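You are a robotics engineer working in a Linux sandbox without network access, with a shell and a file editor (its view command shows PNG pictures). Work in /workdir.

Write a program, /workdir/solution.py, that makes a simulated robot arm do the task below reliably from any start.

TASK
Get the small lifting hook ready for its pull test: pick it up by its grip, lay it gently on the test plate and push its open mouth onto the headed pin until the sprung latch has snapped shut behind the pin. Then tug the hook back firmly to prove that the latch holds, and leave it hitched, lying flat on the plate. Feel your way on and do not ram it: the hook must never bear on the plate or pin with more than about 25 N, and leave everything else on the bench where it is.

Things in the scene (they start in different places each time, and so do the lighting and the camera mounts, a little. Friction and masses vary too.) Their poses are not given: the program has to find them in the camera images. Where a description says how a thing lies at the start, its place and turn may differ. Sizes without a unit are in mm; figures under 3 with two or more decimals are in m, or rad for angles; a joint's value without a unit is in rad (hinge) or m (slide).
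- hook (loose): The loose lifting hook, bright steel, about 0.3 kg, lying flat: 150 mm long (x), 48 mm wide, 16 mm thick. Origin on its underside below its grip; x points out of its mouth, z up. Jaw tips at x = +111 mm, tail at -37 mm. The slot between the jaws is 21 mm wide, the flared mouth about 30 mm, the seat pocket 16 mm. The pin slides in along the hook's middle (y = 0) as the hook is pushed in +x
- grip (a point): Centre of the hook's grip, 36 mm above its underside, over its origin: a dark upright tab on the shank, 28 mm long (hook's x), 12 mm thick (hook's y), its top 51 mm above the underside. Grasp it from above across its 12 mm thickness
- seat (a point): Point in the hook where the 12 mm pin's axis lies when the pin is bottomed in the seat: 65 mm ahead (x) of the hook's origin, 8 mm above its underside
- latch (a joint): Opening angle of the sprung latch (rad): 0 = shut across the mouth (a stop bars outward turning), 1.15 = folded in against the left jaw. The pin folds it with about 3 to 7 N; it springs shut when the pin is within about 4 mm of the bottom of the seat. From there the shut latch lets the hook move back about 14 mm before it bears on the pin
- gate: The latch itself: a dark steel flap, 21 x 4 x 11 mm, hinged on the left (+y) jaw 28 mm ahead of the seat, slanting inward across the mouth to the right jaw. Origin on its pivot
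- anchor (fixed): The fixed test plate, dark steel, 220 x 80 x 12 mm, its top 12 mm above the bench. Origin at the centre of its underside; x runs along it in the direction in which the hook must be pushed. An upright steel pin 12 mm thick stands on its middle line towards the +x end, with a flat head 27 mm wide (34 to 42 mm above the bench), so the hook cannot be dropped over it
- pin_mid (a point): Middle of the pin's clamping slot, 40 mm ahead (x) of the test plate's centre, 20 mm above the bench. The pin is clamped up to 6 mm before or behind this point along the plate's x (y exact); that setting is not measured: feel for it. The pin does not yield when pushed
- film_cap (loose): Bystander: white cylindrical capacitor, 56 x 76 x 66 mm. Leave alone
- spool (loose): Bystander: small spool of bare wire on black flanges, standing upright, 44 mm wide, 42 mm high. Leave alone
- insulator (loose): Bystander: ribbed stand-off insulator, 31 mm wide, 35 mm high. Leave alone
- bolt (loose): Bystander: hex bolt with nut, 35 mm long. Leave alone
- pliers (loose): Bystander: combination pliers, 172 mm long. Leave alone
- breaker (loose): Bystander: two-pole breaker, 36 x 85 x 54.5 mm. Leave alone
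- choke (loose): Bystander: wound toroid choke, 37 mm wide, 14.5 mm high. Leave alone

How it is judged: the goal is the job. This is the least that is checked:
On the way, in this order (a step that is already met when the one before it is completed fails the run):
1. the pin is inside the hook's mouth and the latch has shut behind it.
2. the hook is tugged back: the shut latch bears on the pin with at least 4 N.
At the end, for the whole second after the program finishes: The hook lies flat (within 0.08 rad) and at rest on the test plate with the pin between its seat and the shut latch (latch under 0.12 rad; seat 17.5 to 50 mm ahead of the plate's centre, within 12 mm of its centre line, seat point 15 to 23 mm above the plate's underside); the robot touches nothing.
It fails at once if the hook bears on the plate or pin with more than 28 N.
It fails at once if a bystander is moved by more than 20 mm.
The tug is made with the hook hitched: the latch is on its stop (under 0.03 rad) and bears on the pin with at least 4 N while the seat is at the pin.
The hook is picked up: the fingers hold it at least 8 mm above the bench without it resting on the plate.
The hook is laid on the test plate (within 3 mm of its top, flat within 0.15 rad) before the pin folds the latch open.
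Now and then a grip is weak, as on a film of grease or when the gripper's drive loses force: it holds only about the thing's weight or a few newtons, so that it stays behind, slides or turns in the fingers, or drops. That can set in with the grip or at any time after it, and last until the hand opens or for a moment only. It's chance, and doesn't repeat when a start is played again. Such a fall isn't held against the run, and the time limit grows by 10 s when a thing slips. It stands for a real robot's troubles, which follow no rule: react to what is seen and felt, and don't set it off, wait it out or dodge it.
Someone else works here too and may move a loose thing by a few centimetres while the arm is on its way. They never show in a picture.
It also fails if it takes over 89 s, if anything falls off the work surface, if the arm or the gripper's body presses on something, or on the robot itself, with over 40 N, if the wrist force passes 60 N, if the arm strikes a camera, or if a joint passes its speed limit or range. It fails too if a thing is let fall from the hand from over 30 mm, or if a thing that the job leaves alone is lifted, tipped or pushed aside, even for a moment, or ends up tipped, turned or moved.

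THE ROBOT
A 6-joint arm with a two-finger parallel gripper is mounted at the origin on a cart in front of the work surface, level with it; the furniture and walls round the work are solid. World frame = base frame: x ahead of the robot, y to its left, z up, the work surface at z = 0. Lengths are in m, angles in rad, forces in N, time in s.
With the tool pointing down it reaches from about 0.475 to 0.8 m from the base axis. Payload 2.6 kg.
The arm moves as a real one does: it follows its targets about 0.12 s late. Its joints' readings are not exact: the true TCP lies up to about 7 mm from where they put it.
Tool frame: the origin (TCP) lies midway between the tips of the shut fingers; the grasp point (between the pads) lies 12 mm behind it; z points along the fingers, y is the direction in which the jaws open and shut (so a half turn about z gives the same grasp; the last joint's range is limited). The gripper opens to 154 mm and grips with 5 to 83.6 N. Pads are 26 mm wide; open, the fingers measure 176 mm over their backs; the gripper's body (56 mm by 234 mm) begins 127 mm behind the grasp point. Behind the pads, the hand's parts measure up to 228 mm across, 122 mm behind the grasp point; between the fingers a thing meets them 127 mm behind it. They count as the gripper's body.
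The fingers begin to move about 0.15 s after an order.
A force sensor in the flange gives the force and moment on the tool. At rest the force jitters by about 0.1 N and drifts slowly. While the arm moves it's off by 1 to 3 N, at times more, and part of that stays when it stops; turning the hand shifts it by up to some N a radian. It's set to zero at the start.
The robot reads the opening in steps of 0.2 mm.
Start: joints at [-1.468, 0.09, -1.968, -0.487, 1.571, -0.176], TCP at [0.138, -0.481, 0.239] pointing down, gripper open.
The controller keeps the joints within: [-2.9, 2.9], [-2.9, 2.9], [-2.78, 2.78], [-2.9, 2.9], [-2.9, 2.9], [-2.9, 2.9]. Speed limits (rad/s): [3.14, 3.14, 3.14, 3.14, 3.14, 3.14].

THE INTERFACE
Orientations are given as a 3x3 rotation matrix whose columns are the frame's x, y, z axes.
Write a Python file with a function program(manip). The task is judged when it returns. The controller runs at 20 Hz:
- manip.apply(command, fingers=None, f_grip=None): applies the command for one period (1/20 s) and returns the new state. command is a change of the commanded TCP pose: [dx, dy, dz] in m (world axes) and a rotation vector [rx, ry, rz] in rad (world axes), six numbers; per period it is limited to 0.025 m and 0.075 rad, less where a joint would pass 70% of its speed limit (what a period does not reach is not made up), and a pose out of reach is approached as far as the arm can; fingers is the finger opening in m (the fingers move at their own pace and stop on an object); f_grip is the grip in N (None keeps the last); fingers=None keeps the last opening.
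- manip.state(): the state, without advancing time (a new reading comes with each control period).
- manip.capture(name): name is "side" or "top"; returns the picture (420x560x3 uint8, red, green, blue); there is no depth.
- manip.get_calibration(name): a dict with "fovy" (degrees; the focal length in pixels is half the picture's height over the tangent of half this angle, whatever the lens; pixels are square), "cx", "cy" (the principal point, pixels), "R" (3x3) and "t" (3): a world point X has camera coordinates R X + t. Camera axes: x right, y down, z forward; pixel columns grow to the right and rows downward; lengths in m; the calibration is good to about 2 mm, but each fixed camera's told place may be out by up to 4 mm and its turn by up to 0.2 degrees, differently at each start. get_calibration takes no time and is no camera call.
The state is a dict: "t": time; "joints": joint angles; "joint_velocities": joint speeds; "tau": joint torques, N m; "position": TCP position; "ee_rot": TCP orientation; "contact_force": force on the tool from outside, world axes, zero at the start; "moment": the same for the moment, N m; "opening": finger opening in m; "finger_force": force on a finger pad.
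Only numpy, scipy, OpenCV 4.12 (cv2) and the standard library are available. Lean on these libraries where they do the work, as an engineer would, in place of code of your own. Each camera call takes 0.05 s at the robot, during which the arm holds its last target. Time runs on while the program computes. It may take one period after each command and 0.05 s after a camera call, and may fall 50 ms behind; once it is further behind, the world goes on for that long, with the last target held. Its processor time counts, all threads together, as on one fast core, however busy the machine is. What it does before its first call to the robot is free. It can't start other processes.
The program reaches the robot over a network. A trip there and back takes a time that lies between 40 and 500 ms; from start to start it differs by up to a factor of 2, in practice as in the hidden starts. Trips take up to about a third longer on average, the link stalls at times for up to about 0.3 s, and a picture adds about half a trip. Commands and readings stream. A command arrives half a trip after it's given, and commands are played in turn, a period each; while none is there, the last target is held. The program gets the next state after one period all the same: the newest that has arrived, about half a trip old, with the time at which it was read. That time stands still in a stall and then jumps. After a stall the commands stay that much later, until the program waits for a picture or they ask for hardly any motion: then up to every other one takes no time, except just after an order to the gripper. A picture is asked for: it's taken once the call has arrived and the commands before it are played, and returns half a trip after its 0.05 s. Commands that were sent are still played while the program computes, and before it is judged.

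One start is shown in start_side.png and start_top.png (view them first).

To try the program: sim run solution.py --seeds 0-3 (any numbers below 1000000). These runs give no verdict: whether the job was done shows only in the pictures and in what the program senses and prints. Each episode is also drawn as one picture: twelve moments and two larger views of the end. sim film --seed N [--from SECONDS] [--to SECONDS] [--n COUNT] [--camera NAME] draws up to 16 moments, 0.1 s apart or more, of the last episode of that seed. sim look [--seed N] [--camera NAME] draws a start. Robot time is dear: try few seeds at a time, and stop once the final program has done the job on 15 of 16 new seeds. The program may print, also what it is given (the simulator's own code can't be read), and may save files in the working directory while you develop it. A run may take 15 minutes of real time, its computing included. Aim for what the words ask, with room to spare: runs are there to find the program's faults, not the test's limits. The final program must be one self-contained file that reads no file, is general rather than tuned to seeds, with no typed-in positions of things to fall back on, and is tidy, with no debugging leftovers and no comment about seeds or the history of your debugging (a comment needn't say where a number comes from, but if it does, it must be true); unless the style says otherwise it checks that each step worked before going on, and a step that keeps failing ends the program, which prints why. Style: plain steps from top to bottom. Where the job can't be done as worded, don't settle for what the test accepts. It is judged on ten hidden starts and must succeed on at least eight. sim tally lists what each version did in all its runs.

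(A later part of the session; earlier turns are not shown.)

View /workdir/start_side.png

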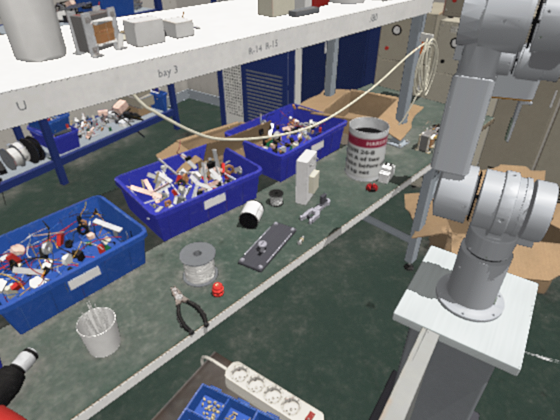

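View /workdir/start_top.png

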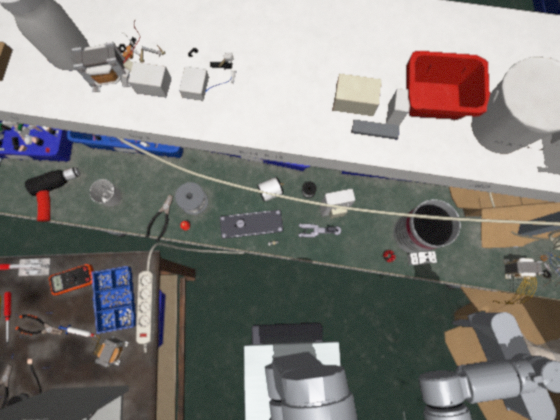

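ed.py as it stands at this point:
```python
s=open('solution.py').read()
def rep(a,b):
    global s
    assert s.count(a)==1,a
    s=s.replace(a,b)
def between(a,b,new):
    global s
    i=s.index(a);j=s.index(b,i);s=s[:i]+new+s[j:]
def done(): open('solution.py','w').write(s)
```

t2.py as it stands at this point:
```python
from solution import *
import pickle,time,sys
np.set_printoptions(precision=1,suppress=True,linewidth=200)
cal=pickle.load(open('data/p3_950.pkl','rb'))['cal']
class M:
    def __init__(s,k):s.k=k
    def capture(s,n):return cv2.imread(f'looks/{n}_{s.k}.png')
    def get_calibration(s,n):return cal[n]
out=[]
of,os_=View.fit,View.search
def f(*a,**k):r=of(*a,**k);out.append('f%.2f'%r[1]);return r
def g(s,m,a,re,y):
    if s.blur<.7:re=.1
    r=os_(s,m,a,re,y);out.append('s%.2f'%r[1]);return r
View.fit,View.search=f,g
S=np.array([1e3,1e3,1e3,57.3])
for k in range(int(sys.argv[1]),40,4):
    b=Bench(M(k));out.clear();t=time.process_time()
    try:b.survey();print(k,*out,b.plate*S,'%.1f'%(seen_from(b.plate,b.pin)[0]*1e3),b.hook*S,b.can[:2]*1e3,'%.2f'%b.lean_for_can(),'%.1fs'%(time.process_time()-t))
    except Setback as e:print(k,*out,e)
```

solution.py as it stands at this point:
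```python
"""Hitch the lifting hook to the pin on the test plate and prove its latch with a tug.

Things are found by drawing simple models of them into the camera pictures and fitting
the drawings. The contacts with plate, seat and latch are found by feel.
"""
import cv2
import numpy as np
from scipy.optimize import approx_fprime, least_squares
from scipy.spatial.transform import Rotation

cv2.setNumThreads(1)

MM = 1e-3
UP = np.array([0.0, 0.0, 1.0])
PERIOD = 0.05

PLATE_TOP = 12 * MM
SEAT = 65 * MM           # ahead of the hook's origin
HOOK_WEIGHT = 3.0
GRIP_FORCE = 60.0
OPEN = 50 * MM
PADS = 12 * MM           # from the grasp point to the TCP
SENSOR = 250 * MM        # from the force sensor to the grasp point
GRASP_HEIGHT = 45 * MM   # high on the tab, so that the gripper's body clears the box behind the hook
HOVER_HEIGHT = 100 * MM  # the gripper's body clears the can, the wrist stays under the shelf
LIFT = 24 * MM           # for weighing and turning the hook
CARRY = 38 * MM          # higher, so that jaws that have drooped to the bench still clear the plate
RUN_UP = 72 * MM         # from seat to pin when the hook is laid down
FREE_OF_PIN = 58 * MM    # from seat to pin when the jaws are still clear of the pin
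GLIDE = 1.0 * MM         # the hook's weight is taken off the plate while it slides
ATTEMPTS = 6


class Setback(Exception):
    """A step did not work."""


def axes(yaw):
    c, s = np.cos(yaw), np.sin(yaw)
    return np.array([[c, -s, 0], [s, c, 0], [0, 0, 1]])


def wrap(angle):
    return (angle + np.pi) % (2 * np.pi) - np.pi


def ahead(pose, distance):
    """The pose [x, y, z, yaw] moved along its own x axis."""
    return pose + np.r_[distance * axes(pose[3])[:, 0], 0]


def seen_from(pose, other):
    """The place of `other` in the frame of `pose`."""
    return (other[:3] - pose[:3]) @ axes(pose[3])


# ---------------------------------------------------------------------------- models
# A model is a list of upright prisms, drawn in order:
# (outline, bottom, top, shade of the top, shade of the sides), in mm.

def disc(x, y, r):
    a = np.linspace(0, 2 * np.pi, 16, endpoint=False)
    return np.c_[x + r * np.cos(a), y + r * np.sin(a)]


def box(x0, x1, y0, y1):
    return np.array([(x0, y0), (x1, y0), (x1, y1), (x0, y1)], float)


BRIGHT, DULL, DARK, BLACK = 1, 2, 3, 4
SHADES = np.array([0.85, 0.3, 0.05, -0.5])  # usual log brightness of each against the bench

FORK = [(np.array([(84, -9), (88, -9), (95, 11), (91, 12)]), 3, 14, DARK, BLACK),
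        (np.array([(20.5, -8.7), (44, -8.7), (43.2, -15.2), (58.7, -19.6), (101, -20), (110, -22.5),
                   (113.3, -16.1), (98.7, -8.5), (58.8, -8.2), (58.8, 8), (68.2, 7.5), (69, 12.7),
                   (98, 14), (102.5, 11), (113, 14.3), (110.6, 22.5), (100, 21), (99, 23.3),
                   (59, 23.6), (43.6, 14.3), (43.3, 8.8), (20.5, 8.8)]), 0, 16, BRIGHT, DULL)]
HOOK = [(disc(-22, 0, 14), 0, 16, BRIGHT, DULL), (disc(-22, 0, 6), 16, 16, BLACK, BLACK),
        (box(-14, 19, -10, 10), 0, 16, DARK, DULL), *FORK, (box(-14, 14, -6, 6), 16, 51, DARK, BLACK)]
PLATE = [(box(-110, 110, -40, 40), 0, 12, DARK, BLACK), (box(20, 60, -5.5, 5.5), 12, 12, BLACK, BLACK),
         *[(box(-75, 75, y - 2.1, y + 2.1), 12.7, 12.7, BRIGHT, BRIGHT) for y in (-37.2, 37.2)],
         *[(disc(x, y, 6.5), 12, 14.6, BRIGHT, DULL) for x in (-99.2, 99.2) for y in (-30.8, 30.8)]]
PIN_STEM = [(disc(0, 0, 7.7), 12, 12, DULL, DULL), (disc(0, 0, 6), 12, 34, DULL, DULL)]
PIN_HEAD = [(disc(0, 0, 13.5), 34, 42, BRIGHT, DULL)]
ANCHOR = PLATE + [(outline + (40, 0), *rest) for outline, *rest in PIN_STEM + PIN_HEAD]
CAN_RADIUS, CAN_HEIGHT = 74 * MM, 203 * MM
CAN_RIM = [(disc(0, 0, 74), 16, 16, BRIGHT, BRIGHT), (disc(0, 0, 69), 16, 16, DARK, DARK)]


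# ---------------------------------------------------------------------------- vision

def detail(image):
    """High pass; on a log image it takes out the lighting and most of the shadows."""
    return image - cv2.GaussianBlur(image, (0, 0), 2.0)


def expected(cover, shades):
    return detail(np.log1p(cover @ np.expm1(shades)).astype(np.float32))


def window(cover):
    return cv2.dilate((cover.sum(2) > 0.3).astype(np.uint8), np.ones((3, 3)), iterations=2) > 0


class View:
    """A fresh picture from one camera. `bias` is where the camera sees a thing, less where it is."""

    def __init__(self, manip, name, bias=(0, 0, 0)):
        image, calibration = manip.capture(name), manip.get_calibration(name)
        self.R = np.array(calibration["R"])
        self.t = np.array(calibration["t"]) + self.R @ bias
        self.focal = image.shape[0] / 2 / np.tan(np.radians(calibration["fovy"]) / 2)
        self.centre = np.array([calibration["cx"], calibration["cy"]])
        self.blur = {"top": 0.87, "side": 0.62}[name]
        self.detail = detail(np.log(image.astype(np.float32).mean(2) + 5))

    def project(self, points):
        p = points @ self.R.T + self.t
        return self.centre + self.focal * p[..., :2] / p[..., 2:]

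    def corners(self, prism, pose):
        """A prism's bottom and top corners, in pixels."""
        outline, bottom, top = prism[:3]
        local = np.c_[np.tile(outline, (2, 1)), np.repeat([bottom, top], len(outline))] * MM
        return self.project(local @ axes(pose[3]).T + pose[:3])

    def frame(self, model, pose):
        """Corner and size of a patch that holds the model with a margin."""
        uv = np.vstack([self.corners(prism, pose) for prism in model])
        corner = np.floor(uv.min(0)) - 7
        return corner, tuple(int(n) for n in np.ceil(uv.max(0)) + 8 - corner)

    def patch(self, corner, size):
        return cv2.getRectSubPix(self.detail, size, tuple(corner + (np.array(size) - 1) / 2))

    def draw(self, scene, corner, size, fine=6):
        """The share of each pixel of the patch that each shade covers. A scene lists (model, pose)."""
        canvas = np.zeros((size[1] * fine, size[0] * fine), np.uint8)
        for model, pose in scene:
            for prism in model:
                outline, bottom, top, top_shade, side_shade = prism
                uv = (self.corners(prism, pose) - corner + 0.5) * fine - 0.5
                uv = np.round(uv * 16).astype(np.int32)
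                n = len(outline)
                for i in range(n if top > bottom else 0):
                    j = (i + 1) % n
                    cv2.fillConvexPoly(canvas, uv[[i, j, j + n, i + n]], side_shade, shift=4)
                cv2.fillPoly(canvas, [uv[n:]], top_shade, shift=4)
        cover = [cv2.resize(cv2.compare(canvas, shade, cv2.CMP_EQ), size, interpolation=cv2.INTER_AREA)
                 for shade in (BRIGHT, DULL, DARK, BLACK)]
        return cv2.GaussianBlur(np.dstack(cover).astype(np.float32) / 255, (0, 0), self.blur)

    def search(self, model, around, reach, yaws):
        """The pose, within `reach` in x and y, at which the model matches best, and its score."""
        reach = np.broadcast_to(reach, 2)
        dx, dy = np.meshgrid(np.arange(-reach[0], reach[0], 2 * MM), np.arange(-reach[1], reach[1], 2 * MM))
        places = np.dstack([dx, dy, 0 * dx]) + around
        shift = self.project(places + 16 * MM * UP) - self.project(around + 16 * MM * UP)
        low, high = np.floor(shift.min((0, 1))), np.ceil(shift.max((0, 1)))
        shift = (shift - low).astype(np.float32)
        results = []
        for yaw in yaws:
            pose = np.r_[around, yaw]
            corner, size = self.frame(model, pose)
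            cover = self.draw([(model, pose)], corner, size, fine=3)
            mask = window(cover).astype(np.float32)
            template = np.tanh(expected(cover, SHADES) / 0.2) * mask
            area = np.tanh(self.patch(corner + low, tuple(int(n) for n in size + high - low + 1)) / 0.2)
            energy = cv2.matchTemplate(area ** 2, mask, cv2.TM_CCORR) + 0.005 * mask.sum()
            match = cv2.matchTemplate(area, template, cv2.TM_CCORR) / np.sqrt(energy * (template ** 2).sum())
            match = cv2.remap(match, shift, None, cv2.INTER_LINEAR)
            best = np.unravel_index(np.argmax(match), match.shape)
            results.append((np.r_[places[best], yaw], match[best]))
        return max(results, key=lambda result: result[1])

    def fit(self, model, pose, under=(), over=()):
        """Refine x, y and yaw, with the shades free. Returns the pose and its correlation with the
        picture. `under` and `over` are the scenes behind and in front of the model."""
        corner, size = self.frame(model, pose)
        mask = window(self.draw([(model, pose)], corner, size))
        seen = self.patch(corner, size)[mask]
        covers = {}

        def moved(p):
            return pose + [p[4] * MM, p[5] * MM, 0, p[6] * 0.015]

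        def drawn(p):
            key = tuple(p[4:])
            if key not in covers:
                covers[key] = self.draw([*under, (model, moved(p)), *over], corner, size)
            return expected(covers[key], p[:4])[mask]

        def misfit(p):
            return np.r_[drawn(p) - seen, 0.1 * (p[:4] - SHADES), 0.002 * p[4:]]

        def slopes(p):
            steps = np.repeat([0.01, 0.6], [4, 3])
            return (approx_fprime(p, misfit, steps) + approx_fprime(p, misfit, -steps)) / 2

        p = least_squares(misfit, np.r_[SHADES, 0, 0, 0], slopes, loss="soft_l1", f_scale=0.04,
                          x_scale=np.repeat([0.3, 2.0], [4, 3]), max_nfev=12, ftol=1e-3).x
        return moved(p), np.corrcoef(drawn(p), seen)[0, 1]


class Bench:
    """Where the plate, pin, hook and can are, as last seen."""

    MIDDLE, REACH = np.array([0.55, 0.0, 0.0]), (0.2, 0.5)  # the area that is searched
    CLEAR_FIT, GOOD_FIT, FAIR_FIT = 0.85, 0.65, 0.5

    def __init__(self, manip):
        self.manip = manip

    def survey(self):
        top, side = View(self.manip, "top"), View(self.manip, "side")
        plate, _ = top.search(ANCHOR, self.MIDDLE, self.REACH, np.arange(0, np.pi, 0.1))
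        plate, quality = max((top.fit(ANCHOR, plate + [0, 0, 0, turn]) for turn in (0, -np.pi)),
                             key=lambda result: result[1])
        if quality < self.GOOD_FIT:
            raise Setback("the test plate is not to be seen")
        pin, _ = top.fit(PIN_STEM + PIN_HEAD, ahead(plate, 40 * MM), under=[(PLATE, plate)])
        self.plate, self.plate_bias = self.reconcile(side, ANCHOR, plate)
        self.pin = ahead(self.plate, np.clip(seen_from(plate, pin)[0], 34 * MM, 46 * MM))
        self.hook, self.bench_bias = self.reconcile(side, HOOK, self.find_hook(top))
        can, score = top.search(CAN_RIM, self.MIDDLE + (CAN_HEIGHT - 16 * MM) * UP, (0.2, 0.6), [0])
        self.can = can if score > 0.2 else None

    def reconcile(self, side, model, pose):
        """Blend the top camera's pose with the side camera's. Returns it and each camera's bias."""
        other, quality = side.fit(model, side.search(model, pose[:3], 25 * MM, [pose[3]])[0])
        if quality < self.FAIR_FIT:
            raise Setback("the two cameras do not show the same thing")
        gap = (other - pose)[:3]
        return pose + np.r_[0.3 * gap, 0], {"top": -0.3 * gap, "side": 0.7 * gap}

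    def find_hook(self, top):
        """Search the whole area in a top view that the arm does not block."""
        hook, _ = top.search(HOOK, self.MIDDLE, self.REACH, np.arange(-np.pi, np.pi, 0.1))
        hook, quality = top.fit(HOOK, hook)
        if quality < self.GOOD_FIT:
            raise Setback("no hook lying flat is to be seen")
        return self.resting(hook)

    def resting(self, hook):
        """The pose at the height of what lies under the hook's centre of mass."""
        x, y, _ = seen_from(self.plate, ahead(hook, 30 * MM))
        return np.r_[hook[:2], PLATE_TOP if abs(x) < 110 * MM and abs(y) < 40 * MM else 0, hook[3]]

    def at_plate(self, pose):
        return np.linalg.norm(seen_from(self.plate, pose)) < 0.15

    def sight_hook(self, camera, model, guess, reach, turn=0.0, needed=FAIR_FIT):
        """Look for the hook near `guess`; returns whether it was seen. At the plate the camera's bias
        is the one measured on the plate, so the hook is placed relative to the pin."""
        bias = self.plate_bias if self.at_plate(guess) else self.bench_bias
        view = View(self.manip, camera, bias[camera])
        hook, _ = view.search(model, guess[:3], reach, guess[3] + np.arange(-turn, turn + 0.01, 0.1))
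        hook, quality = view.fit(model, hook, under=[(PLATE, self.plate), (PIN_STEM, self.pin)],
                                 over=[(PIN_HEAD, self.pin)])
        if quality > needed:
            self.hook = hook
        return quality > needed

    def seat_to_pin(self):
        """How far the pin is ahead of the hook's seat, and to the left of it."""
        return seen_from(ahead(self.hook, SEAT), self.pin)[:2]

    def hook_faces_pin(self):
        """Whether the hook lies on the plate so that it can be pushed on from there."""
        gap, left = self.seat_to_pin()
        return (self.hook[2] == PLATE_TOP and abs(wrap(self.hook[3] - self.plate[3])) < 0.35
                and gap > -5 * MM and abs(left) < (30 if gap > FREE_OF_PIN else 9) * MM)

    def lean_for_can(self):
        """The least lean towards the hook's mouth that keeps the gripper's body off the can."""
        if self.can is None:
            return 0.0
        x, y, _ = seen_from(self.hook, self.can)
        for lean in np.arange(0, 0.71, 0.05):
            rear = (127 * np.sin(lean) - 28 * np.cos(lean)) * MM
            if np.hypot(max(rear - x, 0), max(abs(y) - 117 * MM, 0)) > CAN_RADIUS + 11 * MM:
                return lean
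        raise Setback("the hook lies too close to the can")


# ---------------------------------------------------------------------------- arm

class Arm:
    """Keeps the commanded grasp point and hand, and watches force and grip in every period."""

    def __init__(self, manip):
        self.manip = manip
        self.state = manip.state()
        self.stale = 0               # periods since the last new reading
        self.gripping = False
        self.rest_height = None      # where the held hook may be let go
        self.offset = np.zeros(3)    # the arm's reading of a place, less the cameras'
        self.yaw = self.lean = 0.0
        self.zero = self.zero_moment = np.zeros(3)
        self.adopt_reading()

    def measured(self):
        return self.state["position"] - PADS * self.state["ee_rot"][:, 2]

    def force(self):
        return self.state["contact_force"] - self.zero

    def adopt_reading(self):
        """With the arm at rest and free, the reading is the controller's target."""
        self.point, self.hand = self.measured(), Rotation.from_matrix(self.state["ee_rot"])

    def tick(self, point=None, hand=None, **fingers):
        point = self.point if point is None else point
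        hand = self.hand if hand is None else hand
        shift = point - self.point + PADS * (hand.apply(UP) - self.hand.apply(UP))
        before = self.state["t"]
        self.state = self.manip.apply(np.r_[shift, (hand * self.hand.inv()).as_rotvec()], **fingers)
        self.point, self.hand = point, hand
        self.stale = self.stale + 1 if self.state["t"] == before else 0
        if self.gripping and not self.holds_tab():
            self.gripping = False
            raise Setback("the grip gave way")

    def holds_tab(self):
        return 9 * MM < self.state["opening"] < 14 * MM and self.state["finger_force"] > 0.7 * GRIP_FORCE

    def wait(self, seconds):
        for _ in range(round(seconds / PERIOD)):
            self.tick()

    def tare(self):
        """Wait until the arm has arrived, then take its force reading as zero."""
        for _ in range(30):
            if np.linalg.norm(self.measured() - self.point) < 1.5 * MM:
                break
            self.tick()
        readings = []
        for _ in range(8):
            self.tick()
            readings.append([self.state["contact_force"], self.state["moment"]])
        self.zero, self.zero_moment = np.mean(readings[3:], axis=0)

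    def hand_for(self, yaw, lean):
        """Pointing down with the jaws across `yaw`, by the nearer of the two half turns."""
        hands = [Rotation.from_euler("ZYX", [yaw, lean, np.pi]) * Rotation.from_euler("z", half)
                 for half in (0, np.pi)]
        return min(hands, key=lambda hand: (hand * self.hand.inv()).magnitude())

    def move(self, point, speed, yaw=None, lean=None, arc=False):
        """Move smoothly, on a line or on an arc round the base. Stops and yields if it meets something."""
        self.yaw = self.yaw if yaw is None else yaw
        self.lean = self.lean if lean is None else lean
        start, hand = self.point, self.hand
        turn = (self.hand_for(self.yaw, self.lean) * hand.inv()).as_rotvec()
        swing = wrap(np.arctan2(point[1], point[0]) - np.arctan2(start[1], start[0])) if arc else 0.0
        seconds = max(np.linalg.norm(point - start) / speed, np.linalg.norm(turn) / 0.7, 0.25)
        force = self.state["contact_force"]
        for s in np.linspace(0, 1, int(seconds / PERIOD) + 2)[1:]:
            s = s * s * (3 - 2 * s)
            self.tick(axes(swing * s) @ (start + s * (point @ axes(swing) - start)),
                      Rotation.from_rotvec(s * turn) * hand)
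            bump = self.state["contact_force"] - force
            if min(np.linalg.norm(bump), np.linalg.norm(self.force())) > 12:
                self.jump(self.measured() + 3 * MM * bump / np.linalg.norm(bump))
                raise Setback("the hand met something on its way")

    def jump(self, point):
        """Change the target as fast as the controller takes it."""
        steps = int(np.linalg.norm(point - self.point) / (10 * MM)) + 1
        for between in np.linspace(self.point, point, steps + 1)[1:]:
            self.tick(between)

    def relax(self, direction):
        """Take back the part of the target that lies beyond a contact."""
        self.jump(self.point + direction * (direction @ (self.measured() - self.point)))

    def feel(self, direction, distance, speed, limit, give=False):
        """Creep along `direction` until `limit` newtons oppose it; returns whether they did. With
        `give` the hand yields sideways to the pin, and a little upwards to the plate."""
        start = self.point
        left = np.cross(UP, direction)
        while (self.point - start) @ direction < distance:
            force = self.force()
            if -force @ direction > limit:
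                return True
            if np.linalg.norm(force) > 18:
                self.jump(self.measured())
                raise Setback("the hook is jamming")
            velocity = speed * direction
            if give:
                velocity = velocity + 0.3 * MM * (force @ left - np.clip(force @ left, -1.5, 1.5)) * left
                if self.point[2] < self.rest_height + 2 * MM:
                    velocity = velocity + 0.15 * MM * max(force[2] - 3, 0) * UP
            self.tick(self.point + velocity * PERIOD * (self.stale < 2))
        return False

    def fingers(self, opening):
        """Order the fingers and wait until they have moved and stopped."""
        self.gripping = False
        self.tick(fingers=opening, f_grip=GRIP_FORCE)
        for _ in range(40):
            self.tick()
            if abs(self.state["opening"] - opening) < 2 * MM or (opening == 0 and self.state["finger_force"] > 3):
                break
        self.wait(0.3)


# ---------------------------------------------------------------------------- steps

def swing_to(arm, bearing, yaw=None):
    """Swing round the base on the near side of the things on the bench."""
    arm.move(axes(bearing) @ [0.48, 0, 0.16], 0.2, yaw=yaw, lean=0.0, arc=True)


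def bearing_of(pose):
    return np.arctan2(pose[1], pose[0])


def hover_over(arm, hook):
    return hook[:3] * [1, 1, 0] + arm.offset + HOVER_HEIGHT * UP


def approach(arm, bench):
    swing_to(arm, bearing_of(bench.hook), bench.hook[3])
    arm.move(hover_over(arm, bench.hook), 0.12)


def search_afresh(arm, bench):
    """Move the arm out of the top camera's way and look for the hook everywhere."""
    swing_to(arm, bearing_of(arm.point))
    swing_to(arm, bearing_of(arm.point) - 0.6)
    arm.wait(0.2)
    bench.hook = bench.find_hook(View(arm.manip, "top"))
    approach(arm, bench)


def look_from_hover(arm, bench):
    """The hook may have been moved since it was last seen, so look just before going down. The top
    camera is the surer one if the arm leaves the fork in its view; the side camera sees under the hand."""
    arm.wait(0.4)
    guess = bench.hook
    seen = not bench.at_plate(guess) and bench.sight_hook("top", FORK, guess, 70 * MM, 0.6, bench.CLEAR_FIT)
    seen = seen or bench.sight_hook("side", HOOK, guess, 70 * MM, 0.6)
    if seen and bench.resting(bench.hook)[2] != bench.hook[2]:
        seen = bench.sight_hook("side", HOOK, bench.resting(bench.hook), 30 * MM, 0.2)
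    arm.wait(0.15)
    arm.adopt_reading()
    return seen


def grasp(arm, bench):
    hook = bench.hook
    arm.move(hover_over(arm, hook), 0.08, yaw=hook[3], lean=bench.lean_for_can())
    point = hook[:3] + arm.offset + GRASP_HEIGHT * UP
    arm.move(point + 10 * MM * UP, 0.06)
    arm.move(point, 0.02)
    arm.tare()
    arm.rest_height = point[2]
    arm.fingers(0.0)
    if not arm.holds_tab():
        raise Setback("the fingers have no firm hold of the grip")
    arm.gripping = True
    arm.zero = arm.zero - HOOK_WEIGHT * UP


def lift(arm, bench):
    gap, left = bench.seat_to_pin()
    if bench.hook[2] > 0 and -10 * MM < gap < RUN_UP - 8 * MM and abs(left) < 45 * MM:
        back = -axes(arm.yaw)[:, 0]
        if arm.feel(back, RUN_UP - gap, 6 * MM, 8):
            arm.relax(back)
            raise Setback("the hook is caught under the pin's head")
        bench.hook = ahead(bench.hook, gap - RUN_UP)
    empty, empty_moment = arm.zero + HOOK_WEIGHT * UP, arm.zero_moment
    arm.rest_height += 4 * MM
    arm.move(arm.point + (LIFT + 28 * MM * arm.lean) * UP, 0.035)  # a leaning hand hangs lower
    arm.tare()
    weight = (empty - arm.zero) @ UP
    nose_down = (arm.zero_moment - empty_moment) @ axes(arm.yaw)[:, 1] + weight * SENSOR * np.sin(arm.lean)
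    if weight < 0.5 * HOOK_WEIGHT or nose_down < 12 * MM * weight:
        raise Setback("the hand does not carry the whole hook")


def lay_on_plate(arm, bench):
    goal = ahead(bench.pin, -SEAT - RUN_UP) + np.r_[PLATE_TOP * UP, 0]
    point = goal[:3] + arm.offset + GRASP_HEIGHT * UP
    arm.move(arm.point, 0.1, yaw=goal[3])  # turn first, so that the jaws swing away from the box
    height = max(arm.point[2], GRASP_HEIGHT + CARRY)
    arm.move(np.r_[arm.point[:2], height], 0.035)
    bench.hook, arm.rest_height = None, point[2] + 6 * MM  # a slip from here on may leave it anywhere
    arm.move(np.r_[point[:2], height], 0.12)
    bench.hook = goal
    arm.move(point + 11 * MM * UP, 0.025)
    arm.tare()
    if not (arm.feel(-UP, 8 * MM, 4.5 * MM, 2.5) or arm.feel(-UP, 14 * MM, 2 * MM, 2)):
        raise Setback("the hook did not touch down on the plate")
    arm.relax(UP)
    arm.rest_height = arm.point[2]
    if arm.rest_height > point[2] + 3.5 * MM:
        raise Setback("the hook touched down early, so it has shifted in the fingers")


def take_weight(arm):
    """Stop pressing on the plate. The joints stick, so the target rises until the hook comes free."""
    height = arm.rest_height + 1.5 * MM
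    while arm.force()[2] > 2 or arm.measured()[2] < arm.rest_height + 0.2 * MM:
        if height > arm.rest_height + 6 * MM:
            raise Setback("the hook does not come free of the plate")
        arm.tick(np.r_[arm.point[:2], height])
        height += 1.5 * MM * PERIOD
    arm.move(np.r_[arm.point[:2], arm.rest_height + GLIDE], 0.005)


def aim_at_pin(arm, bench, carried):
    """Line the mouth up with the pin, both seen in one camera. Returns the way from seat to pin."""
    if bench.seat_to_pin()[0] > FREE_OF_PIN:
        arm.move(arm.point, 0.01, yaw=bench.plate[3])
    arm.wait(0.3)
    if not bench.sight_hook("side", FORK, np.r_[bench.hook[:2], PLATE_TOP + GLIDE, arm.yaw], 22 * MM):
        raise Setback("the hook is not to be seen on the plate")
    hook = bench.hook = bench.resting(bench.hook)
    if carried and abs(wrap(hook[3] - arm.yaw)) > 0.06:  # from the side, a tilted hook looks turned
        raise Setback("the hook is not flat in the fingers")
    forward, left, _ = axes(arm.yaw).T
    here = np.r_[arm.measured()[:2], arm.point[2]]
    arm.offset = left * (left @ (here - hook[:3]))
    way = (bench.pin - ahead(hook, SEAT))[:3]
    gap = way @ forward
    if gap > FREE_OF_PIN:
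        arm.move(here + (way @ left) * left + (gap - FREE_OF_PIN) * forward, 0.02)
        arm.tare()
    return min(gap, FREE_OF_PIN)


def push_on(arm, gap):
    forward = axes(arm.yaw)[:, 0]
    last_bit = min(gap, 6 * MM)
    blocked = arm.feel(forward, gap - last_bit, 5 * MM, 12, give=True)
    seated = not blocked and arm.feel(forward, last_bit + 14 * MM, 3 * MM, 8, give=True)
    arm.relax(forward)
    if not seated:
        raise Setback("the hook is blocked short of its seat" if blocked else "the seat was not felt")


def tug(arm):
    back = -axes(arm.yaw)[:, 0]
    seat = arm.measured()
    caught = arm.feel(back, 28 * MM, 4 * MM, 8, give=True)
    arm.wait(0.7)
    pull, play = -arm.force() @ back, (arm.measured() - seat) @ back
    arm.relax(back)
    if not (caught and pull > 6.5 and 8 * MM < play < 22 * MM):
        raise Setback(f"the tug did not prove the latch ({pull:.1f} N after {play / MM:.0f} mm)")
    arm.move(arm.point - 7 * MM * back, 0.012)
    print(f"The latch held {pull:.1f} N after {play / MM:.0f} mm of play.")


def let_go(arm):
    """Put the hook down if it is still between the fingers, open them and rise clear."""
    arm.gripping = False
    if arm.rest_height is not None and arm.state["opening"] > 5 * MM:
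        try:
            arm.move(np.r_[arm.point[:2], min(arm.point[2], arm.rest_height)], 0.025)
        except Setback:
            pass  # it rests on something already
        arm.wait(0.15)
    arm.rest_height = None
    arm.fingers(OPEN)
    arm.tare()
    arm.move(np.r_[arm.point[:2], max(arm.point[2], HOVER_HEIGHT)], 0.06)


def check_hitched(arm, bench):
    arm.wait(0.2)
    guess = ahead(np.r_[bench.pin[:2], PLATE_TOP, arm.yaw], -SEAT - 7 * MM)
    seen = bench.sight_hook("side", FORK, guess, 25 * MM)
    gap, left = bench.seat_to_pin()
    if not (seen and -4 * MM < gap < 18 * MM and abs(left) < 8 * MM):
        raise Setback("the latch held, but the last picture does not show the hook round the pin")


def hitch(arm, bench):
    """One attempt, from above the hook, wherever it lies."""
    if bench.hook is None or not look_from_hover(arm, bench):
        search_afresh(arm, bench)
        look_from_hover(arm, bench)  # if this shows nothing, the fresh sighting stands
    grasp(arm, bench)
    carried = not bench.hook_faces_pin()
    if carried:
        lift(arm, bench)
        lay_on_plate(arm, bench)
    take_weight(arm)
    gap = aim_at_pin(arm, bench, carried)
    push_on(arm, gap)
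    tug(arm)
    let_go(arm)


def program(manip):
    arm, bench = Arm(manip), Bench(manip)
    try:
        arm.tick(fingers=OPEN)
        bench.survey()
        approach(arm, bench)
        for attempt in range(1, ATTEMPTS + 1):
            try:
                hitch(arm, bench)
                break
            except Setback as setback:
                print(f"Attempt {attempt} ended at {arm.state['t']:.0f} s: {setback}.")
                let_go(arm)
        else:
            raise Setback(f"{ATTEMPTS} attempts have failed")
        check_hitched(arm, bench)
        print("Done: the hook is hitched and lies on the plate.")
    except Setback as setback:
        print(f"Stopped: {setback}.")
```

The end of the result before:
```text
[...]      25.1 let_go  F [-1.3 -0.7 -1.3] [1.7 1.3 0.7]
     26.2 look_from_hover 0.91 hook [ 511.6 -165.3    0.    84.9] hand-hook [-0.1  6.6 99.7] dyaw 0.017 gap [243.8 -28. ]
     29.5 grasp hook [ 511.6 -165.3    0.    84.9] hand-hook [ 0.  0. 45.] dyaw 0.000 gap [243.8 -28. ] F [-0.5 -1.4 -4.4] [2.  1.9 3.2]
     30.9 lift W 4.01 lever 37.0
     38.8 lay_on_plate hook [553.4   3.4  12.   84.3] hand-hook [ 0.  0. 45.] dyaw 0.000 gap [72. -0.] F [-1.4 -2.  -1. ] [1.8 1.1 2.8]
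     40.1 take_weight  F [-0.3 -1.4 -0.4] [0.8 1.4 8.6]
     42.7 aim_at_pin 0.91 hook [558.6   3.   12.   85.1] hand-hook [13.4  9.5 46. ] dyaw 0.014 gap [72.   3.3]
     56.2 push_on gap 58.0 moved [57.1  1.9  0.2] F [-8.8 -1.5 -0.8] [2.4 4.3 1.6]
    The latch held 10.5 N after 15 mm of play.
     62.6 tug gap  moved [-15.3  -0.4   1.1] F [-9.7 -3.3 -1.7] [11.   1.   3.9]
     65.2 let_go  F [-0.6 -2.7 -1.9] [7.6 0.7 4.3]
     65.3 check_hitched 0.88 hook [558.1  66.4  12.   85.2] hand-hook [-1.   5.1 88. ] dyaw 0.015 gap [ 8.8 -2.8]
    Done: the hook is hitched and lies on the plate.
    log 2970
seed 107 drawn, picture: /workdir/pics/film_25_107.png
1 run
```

```bash
cd /workdir; python3 - <<'E'
from ed import *
between("def search_afresh","def look_from_hover","")
rep("def grasp(arm, bench):",'''def search_afresh(arm, bench):
    """Move the arm out of the top camera's way, look for the hook everywhere and go above it."""
    swing_to(arm, bearing_of(arm.point))
    swing_to(arm, bearing_of(arm.point) - 0.6)
    arm.wait(0.2)
    found = bench.hook = bench.find_hook(View(arm.manip, "top", bench.bench_bias["top"]))
    approach(arm, bench)
    look_from_hover(arm, bench)
    if found[2] == 0 and np.linalg.norm(seen_from(found, bench.hook)) < 16 * MM:
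        bench.hook = found  # not moved; if it leans on the plate, only the top view places it rightly


def grasp(arm, bench):''')
rep("        look_from_hover(arm, bench)  # if this shows nothing, the fresh sighting stands\n","")
rep("def lift(arm, bench):\n",'def lift(arm, bench):\n    """Draw the hook from under the pin\'s head if it is there, lift it and weigh it."""\n')
rep("def grasp(arm, bench):\n",'def grasp(arm, bench):\n    """Come down round the grip and shut the fingers on it."""\n')
rep("def lay_on_plate(arm, bench):\n",'def lay_on_plate(arm, bench):\n    """Carry the hook to the plate and feel it down, with its mouth a little short of the pin."""\n')
rep("def push_on(arm, gap):\n",'def push_on(arm, gap):\n    """Push through the latch until the pin is felt at the bottom of the seat."""\n')
rep("def tug(arm):\n",'def tug(arm):\n    """Pull back against the shut latch and hold, then go to the middle of the hook\'s play."""\n')
rep("  # the area that is searched","  # the strip that the arm can work in")
rep("CAN_RIM = [","# The rim is drawn 16 mm up, like the hook's top, because that is the level at which a search aims.\nCAN_RIM = [")
rep('''        pass  # it rests''','''        pass  # it rests''') if 0 else None
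done()
E
sed -n '/^class Bench/,$p' solution.py; awk 'length>110' solution.py; python3 -m pyflakes solution.py 2>/dev/null
```

```text
class Bench:
    """Where the plate, pin, hook and can are, as last seen."""

    MIDDLE, REACH = np.array([0.55, 0.0, 0.0]), (0.2, 0.5)  # the strip that the arm can work in
    CLEAR_FIT, GOOD_FIT, FAIR_FIT = 0.85, 0.65, 0.5

    def __init__(self, manip):
        self.manip = manip

    def survey(self):
        top, side = View(self.manip, "top"), View(self.manip, "side")
        plate, _ = top.search(ANCHOR, self.MIDDLE, self.REACH, np.arange(0, np.pi, 0.1))
        plate, quality = max((top.fit(ANCHOR, plate + [0, 0, 0, turn]) for turn in (0, -np.pi)),
                             key=lambda result: result[1])
        if quality < self.GOOD_FIT:
            raise Setback("the test plate is not to be seen")
        pin, _ = top.fit(PIN_STEM + PIN_HEAD, ahead(plate, 40 * MM), under=[(PLATE, plate)])
        self.plate, self.plate_bias = self.reconcile(side, ANCHOR, plate)
        self.pin = ahead(self.plate, np.clip(seen_from(plate, pin)[0], 34 * MM, 46 * MM))
        self.hook, self.bench_bias = self.reconcile(side, HOOK, self.find_hook(top))
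        can, score = top.search(CAN_RIM, self.MIDDLE + (CAN_HEIGHT - 16 * MM) * UP, (0.2, 0.6), [0])
        self.can = can if score > 0.2 else None

    def reconcile(self, side, model, pose):
        """Blend the top camera's pose with the side camera's. Returns it and each camera's bias."""
        other, quality = side.fit(model, side.search(model, pose[:3], 25 * MM, [pose[3]])[0])
        if quality < self.FAIR_FIT:
            raise Setback("the two cameras do not show the same thing")
        gap = (other - pose)[:3]
        return pose + np.r_[0.3 * gap, 0], {"top": -0.3 * gap, "side": 0.7 * gap}

    def find_hook(self, top):
        """Search the whole area in a top view that the arm does not block."""
        hook, _ = top.search(HOOK, self.MIDDLE, self.REACH, np.arange(-np.pi, np.pi, 0.1))
        hook, quality = top.fit(HOOK, hook)
        if quality < self.GOOD_FIT:
            raise Setback("no hook lying flat is to be seen")
        return self.resting(hook)

    def resting(self, hook):
        """The pose at the height of what lies under the hook's centre of mass."""
        x, y, _ = seen_from(self.plate, ahead(hook, 30 * MM))
        return np.r_[hook[:2], PLATE_TOP if abs(x) < 110 * MM and abs(y) < 40 * MM else 0, hook[3]]

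    def at_plate(self, pose):
        return np.linalg.norm(seen_from(self.plate, pose)) < 0.15

    def sight_hook(self, camera, model, guess, reach, turn=0.0, needed=FAIR_FIT):
        """Look for the hook near `guess`; returns whether it was seen. At the plate the camera's bias
        is the one measured on the plate, so the hook is placed relative to the pin."""
        bias = self.plate_bias if self.at_plate(guess) else self.bench_bias
        view = View(self.manip, camera, bias[camera])
        hook, _ = view.search(model, guess[:3], reach, guess[3] + np.arange(-turn, turn + 0.01, 0.1))
        hook, quality = view.fit(model, hook, under=[(PLATE, self.plate), (PIN_STEM, self.pin)],
                                 over=[(PIN_HEAD, self.pin)])
        if quality > needed:
            self.hook = hook
        return quality > needed

    def seat_to_pin(self):
        """How far the pin is ahead of the hook's seat, and to the left of it."""
        return seen_from(ahead(self.hook, SEAT), self.pin)[:2]

    def hook_faces_pin(self):
        """Whether the hook lies on the plate so that it can be pushed on from there."""
        gap, left = self.seat_to_pin()
        return (self.hook[2] == PLATE_TOP and abs(wrap(self.hook[3] - self.plate[3])) < 0.35
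                and gap > -5 * MM and abs(left) < (30 if gap > FREE_OF_PIN else 9) * MM)

    def lean_for_can(self):
        """The least lean towards the hook's mouth that keeps the gripper's body off the can."""
        if self.can is None:
            return 0.0
        x, y, _ = seen_from(self.hook, self.can)
        for lean in np.arange(0, 0.71, 0.05):
            rear = (127 * np.sin(lean) - 28 * np.cos(lean)) * MM
            if np.hypot(max(rear - x, 0), max(abs(y) - 117 * MM, 0)) > CAN_RADIUS + 11 * MM:
                return lean
        raise Setback("the hook lies too close to the can")


# ---------------------------------------------------------------------------- arm

class Arm:
    """Keeps the commanded grasp point and hand, and watches force and grip in every period."""

    def __init__(self, manip):
        self.manip = manip
        self.state = manip.state()
        self.stale = 0               # periods since the last new reading
        self.gripping = False
        self.rest_height = None      # where the held hook may be let go
        self.offset = np.zeros(3)    # the arm's reading of a place, less the cameras'
        self.yaw = self.lean = 0.0
        self.zero = self.zero_moment = np.zeros(3)
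        self.adopt_reading()

    def measured(self):
        return self.state["position"] - PADS * self.state["ee_rot"][:, 2]

    def force(self):
        return self.state["contact_force"] - self.zero

    def adopt_reading(self):
        """With the arm at rest and free, the reading is the controller's target."""
        self.point, self.hand = self.measured(), Rotation.from_matrix(self.state["ee_rot"])

    def tick(self, point=None, hand=None, **fingers):
        point = self.point if point is None else point
        hand = self.hand if hand is None else hand
        shift = point - self.point + PADS * (hand.apply(UP) - self.hand.apply(UP))
        before = self.state["t"]
        self.state = self.manip.apply(np.r_[shift, (hand * self.hand.inv()).as_rotvec()], **fingers)
        self.point, self.hand = point, hand
        self.stale = self.stale + 1 if self.state["t"] == before else 0
        if self.gripping and not self.holds_tab():
            self.gripping = False
            raise Setback("the grip gave way")

    def holds_tab(self):
        return 9 * MM < self.state["opening"] < 14 * MM and self.state["finger_force"] > 0.7 * GRIP_FORCE

    def wait(self, seconds):
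        for _ in range(round(seconds / PERIOD)):
            self.tick()

    def tare(self):
        """Wait until the arm has arrived, then take its force reading as zero."""
        for _ in range(30):
            if np.linalg.norm(self.measured() - self.point) < 1.5 * MM:
                break
            self.tick()
        readings = []
        for _ in range(8):
            self.tick()
            readings.append([self.state["contact_force"], self.state["moment"]])
        self.zero, self.zero_moment = np.mean(readings[3:], axis=0)

    def hand_for(self, yaw, lean):
        """Pointing down with the jaws across `yaw`, by the nearer of the two half turns."""
        hands = [Rotation.from_euler("ZYX", [yaw, lean, np.pi]) * Rotation.from_euler("z", half)
                 for half in (0, np.pi)]
        return min(hands, key=lambda hand: (hand * self.hand.inv()).magnitude())

    def move(self, point, speed, yaw=None, lean=None, arc=False):
        """Move smoothly, on a line or on an arc round the base. Stops and yields if it meets something."""
        self.yaw = self.yaw if yaw is None else yaw
        self.lean = self.lean if lean is None else lean
        start, hand = self.point, self.hand
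        turn = (self.hand_for(self.yaw, self.lean) * hand.inv()).as_rotvec()
        swing = wrap(np.arctan2(point[1], point[0]) - np.arctan2(start[1], start[0])) if arc else 0.0
        seconds = max(np.linalg.norm(point - start) / speed, np.linalg.norm(turn) / 0.7, 0.25)
        force = self.state["contact_force"]
        for s in np.linspace(0, 1, int(seconds / PERIOD) + 2)[1:]:
            s = s * s * (3 - 2 * s)
            self.tick(axes(swing * s) @ (start + s * (point @ axes(swing) - start)),
                      Rotation.from_rotvec(s * turn) * hand)
            bump = self.state["contact_force"] - force
            if min(np.linalg.norm(bump), np.linalg.norm(self.force())) > 12:
                self.jump(self.measured() + 3 * MM * bump / np.linalg.norm(bump))
                raise Setback("the hand met something on its way")

    def jump(self, point):
        """Change the target as fast as the controller takes it."""
        steps = int(np.linalg.norm(point - self.point) / (10 * MM)) + 1
        for between in np.linspace(self.point, point, steps + 1)[1:]:
            self.tick(between)

    def relax(self, direction):
        """Take back the part of the target that lies beyond a contact."""
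        self.jump(self.point + direction * (direction @ (self.measured() - self.point)))

    def feel(self, direction, distance, speed, limit, give=False):
        """Creep along `direction` until `limit` newtons oppose it; returns whether they did. With
        `give` the hand yields sideways to the pin, and a little upwards to the plate."""
        start = self.point
        left = np.cross(UP, direction)
        while (self.point - start) @ direction < distance:
            force = self.force()
            if -force @ direction > limit:
                return True
            if np.linalg.norm(force) > 18:
                self.jump(self.measured())
                raise Setback("the hook is jamming")
            velocity = speed * direction
            if give:
                velocity = velocity + 0.3 * MM * (force @ left - np.clip(force @ left, -1.5, 1.5)) * left
                if self.point[2] < self.rest_height + 2 * MM:
                    velocity = velocity + 0.15 * MM * max(force[2] - 3, 0) * UP
            self.tick(self.point + velocity * PERIOD * (self.stale < 2))
        return False

    def fingers(self, opening):
        """Order the fingers and wait until they have moved and stopped."""
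        self.gripping = False
        self.tick(fingers=opening, f_grip=GRIP_FORCE)
        for _ in range(40):
            self.tick()
            if abs(self.state["opening"] - opening) < 2 * MM or (opening == 0 and self.state["finger_force"] > 3):
                break
        self.wait(0.3)


# ---------------------------------------------------------------------------- steps

def swing_to(arm, bearing, yaw=None):
    """Swing round the base on the near side of the things on the bench."""
    arm.move(axes(bearing) @ [0.48, 0, 0.16], 0.2, yaw=yaw, lean=0.0, arc=True)


def bearing_of(pose):
    return np.arctan2(pose[1], pose[0])


def hover_over(arm, hook):
    return hook[:3] * [1, 1, 0] + arm.offset + HOVER_HEIGHT * UP


def approach(arm, bench):
    swing_to(arm, bearing_of(bench.hook), bench.hook[3])
    arm.move(hover_over(arm, bench.hook), 0.12)


def look_from_hover(arm, bench):
    """The hook may have been moved since it was last seen, so look just before going down. The top
    camera is the surer one if the arm leaves the fork in its view; the side camera sees under the hand."""
    arm.wait(0.4)
    guess = bench.hook
    seen = not bench.at_plate(guess) and bench.sight_hook("top", FORK, guess, 70 * MM, 0.6, bench.CLEAR_FIT)
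    seen = seen or bench.sight_hook("side", HOOK, guess, 70 * MM, 0.6)
    if seen and bench.resting(bench.hook)[2] != bench.hook[2]:
        seen = bench.sight_hook("side", HOOK, bench.resting(bench.hook), 30 * MM, 0.2)
    arm.wait(0.15)
    arm.adopt_reading()
    return seen


def search_afresh(arm, bench):
    """Move the arm out of the top camera's way, look for the hook everywhere and go above it."""
    swing_to(arm, bearing_of(arm.point))
    swing_to(arm, bearing_of(arm.point) - 0.6)
    arm.wait(0.2)
    found = bench.hook = bench.find_hook(View(arm.manip, "top", bench.bench_bias["top"]))
    approach(arm, bench)
    look_from_hover(arm, bench)
    if found[2] == 0 and np.linalg.norm(seen_from(found, bench.hook)) < 16 * MM:
        bench.hook = found  # not moved; if it leans on the plate, only the top view places it rightly


def grasp(arm, bench):
    """Come down round the grip and shut the fingers on it."""
    hook = bench.hook
    arm.move(hover_over(arm, hook), 0.08, yaw=hook[3], lean=bench.lean_for_can())
    point = hook[:3] + arm.offset + GRASP_HEIGHT * UP
    arm.move(point + 10 * MM * UP, 0.06)
    arm.move(point, 0.02)
    arm.tare()
    arm.rest_height = point[2]
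    arm.fingers(0.0)
    if not arm.holds_tab():
        raise Setback("the fingers have no firm hold of the grip")
    arm.gripping = True
    arm.zero = arm.zero - HOOK_WEIGHT * UP


def lift(arm, bench):
    """Draw the hook from under the pin's head if it is there, lift it and weigh it."""
    gap, left = bench.seat_to_pin()
    if bench.hook[2] > 0 and -10 * MM < gap < RUN_UP - 8 * MM and abs(left) < 45 * MM:
        back = -axes(arm.yaw)[:, 0]
        if arm.feel(back, RUN_UP - gap, 6 * MM, 8):
            arm.relax(back)
            raise Setback("the hook is caught under the pin's head")
        bench.hook = ahead(bench.hook, gap - RUN_UP)
    empty, empty_moment = arm.zero + HOOK_WEIGHT * UP, arm.zero_moment
    arm.rest_height += 4 * MM
    arm.move(arm.point + (LIFT + 28 * MM * arm.lean) * UP, 0.035)  # a leaning hand hangs lower
    arm.tare()
    weight = (empty - arm.zero) @ UP
    nose_down = (arm.zero_moment - empty_moment) @ axes(arm.yaw)[:, 1] + weight * SENSOR * np.sin(arm.lean)
    if weight < 0.5 * HOOK_WEIGHT or nose_down < 12 * MM * weight:
        raise Setback("the hand does not carry the whole hook")


def lay_on_plate(arm, bench):
    """Carry the hook to the plate and feel it down, with its mouth a little short of the pin."""
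    goal = ahead(bench.pin, -SEAT - RUN_UP) + np.r_[PLATE_TOP * UP, 0]
    point = goal[:3] + arm.offset + GRASP_HEIGHT * UP
    arm.move(arm.point, 0.1, yaw=goal[3])  # turn first, so that the jaws swing away from the box
    height = max(arm.point[2], GRASP_HEIGHT + CARRY)
    arm.move(np.r_[arm.point[:2], height], 0.035)
    bench.hook, arm.rest_height = None, point[2] + 6 * MM  # a slip from here on may leave it anywhere
    arm.move(np.r_[point[:2], height], 0.12)
    bench.hook = goal
    arm.move(point + 11 * MM * UP, 0.025)
    arm.tare()
    if not (arm.feel(-UP, 8 * MM, 4.5 * MM, 2.5) or arm.feel(-UP, 14 * MM, 2 * MM, 2)):
        raise Setback("the hook did not touch down on the plate")
    arm.relax(UP)
    arm.rest_height = arm.point[2]
    if arm.rest_height > point[2] + 3.5 * MM:
        raise Setback("the hook touched down early, so it has shifted in the fingers")


def take_weight(arm):
    """Stop pressing on the plate. The joints stick, so the target rises until the hook comes free."""
    height = arm.rest_height + 1.5 * MM
    while arm.force()[2] > 2 or arm.measured()[2] < arm.rest_height + 0.2 * MM:
        if height > arm.rest_height + 6 * MM:
            raise Setback("the hook does not come free of the plate")
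        arm.tick(np.r_[arm.point[:2], height])
        height += 1.5 * MM * PERIOD
    arm.move(np.r_[arm.point[:2], arm.rest_height + GLIDE], 0.005)


def aim_at_pin(arm, bench, carried):
    """Line the mouth up with the pin, both seen in one camera. Returns the way from seat to pin."""
    if bench.seat_to_pin()[0] > FREE_OF_PIN:
        arm.move(arm.point, 0.01, yaw=bench.plate[3])
    arm.wait(0.3)
    if not bench.sight_hook("side", FORK, np.r_[bench.hook[:2], PLATE_TOP + GLIDE, arm.yaw], 22 * MM):
        raise Setback("the hook is not to be seen on the plate")
    hook = bench.hook = bench.resting(bench.hook)
    if carried and abs(wrap(hook[3] - arm.yaw)) > 0.06:  # from the side, a tilted hook looks turned
        raise Setback("the hook is not flat in the fingers")
    forward, left, _ = axes(arm.yaw).T
    here = np.r_[arm.measured()[:2], arm.point[2]]
    arm.offset = left * (left @ (here - hook[:3]))
    way = (bench.pin - ahead(hook, SEAT))[:3]
    gap = way @ forward
    if gap > FREE_OF_PIN:
        arm.move(here + (way @ left) * left + (gap - FREE_OF_PIN) * forward, 0.02)
        arm.tare()
    return min(gap, FREE_OF_PIN)


def push_on(arm, gap):
    """Push through the latch until the pin is felt at the bottom of the seat."""
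    forward = axes(arm.yaw)[:, 0]
    last_bit = min(gap, 6 * MM)
    blocked = arm.feel(forward, gap - last_bit, 5 * MM, 12, give=True)
    seated = not blocked and arm.feel(forward, last_bit + 14 * MM, 3 * MM, 8, give=True)
    arm.relax(forward)
    if not seated:
        raise Setback("the hook is blocked short of its seat" if blocked else "the seat was not felt")


def tug(arm):
    """Pull back against the shut latch and hold, then go to the middle of the hook's play."""
    back = -axes(arm.yaw)[:, 0]
    seat = arm.measured()
    caught = arm.feel(back, 28 * MM, 4 * MM, 8, give=True)
    arm.wait(0.7)
    pull, play = -arm.force() @ back, (arm.measured() - seat) @ back
    arm.relax(back)
    if not (caught and pull > 6.5 and 8 * MM < play < 22 * MM):
        raise Setback(f"the tug did not prove the latch ({pull:.1f} N after {play / MM:.0f} mm)")
    arm.move(arm.point - 7 * MM * back, 0.012)
    print(f"The latch held {pull:.1f} N after {play / MM:.0f} mm of play.")


def let_go(arm):
    """Put the hook down if it is still between the fingers, open them and rise clear."""
    arm.gripping = False
    if arm.rest_height is not None and arm.state["opening"] > 5 * MM:
        try:
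            arm.move(np.r_[arm.point[:2], min(arm.point[2], arm.rest_height)], 0.025)
        except Setback:
            pass  # it rests on something already
        arm.wait(0.15)
    arm.rest_height = None
    arm.fingers(OPEN)
    arm.tare()
    arm.move(np.r_[arm.point[:2], max(arm.point[2], HOVER_HEIGHT)], 0.06)


def check_hitched(arm, bench):
    arm.wait(0.2)
    guess = ahead(np.r_[bench.pin[:2], PLATE_TOP, arm.yaw], -SEAT - 7 * MM)
    seen = bench.sight_hook("side", FORK, guess, 25 * MM)
    gap, left = bench.seat_to_pin()
    if not (seen and -4 * MM < gap < 18 * MM and abs(left) < 8 * MM):
        raise Setback("the latch held, but the last picture does not show the hook round the pin")


def hitch(arm, bench):
    """One attempt, from above the hook, wherever it lies."""
    if bench.hook is None or not look_from_hover(arm, bench):
        search_afresh(arm, bench)
    grasp(arm, bench)
    carried = not bench.hook_faces_pin()
    if carried:
        lift(arm, bench)
        lay_on_plate(arm, bench)
    take_weight(arm)
    gap = aim_at_pin(arm, bench, carried)
    push_on(arm, gap)
    tug(arm)
    let_go(arm)


def program(manip):
    arm, bench = Arm(manip), Bench(manip)
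    try:
        arm.tick(fingers=OPEN)
        bench.survey()
        approach(arm, bench)
        for attempt in range(1, ATTEMPTS + 1):
            try:
                hitch(arm, bench)
                break
            except Setback as setback:
                print(f"Attempt {attempt} ended at {arm.state['t']:.0f} s: {setback}.")
                let_go(arm)
        else:
            raise Setback(f"{ATTEMPTS} attempts have failed")
        check_hitched(arm, bench)
        print("Done: the hook is hitched and lies on the plate.")
    except Setback as setback:
        print(f"Stopped: {setback}.")
            if abs(self.state["opening"] - opening) < 2 * MM or (opening == 0 and self.state["finger_force"] > 3):
```

```bash
cd /workdir; python3 - <<'E'
from ed import *
between("        plate, quality = max((top.fit(ANCHOR","        self.plate, self.plate_bias",'''        plates = [top.fit(ANCHOR, plate + [0, 0, 0, turn])[0] for turn in (0, -np.pi)]
        pins = [top.fit(PIN_STEM + PIN_HEAD, ahead(p, 40 * MM), under=[(PLATE, p)]) for p in plates]
        way_round = np.argmax([quality for _, quality in pins])  # only the pin tells the ends apart
        plate, (pin, quality) = plates[way_round], pins[way_round]
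        if quality < self.GOOD_FIT:
            raise Setback("the test plate and its pin are not to be seen")
''')
rep('''            if abs(self.state["opening"] - opening) < 2 * MM or (opening == 0 and self.state["finger_force"] > 3):
''','''            pinching = opening == 0 and self.state["finger_force"] > 3
            if pinching or abs(self.state["opening"] - opening) < 2 * MM:
''')
rep('''    arm.rest_height = point[2]
    arm.fingers(0.0)
''','''    arm.rest_height = arm.measured()[2]
    arm.fingers(0.0)
    if arm.state["opening"] < 5 * MM:
        bench.hook = None
        raise Setback("the fingers shut on nothing")
''')
done()
E
export OMP_NUM_THREADS=1; sed -i 's/if s.blur<.7:re=.1/if s.blur<.7:re=.13;y=y[0]+np.arange(-.1,.11,.05)/' t2.py; for i in 0 1 2 3; do python3 t2.py $i > t$i.txt 2>&1 & done; wait; cat t[0-3].txt | sort -n | cut -c1-150 | awk '{print $1,$5,$6,$11,$12,$13,$14,$15,$16}' | column -c 200; sim run solution.py --seeds 200-203
```

```text
seed 200: ran (51.13 s, 0.88 s of it while the program computed)
  peaks (forces smoothed over 0.04 s; joint_speed as a share of its limit): {'wrist_N': 12.41, 'joint_speed': 0.35}
  printed:
    The latch held 11.4 N after 15 mm of play.
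    Done: the hook is hitched and lies on the plate.
seed 201: ran (47.84 s, 1.12 s of it while the program computed)
  peaks (forces smoothed over 0.04 s; joint_speed as a share of its limit): {'wrist_N': 11.11, 'joint_speed': 0.25}
  printed:
    The latch held 10.3 N after 15 mm of play.
    Done: the hook is hitched and lies on the plate.
seed 202: ran (47.47 s, 1.02 s of it while the program computed)
  peaks (forces smoothed over 0.04 s; joint_speed as a share of its limit): {'wrist_N': 11.63, 'joint_speed': 0.26}
  printed:
    The latch held 10.1 N after 15 mm of play.
    Done: the hook is hitched and lies on the plate.
seed 203: ran (49.92 s, 0.92 s of it while the program computed)
  peaks (forces smoothed over 0.04 s; joint_speed as a share of its limit): {'wrist_N': 12.36, 'joint_speed': 0.29}; upsets: ['hook was moved 23 mm at 4.3 s']
  printed:
    The latch held 11.0 N after 15 mm of play.
    Done: the hook is hitched and lies on the plate.
seed 200 drawn, picture: /workdir/pics/film_29_200.png
seed 201 drawn, picture: /workdir/pics/film_29_201.png
seed 202 drawn, picture: /workdir/pics/film_29_202.png
seed 203 drawn, picture: /workdir/pics/film_29_203.png
4 run
bash: column: command not found
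```

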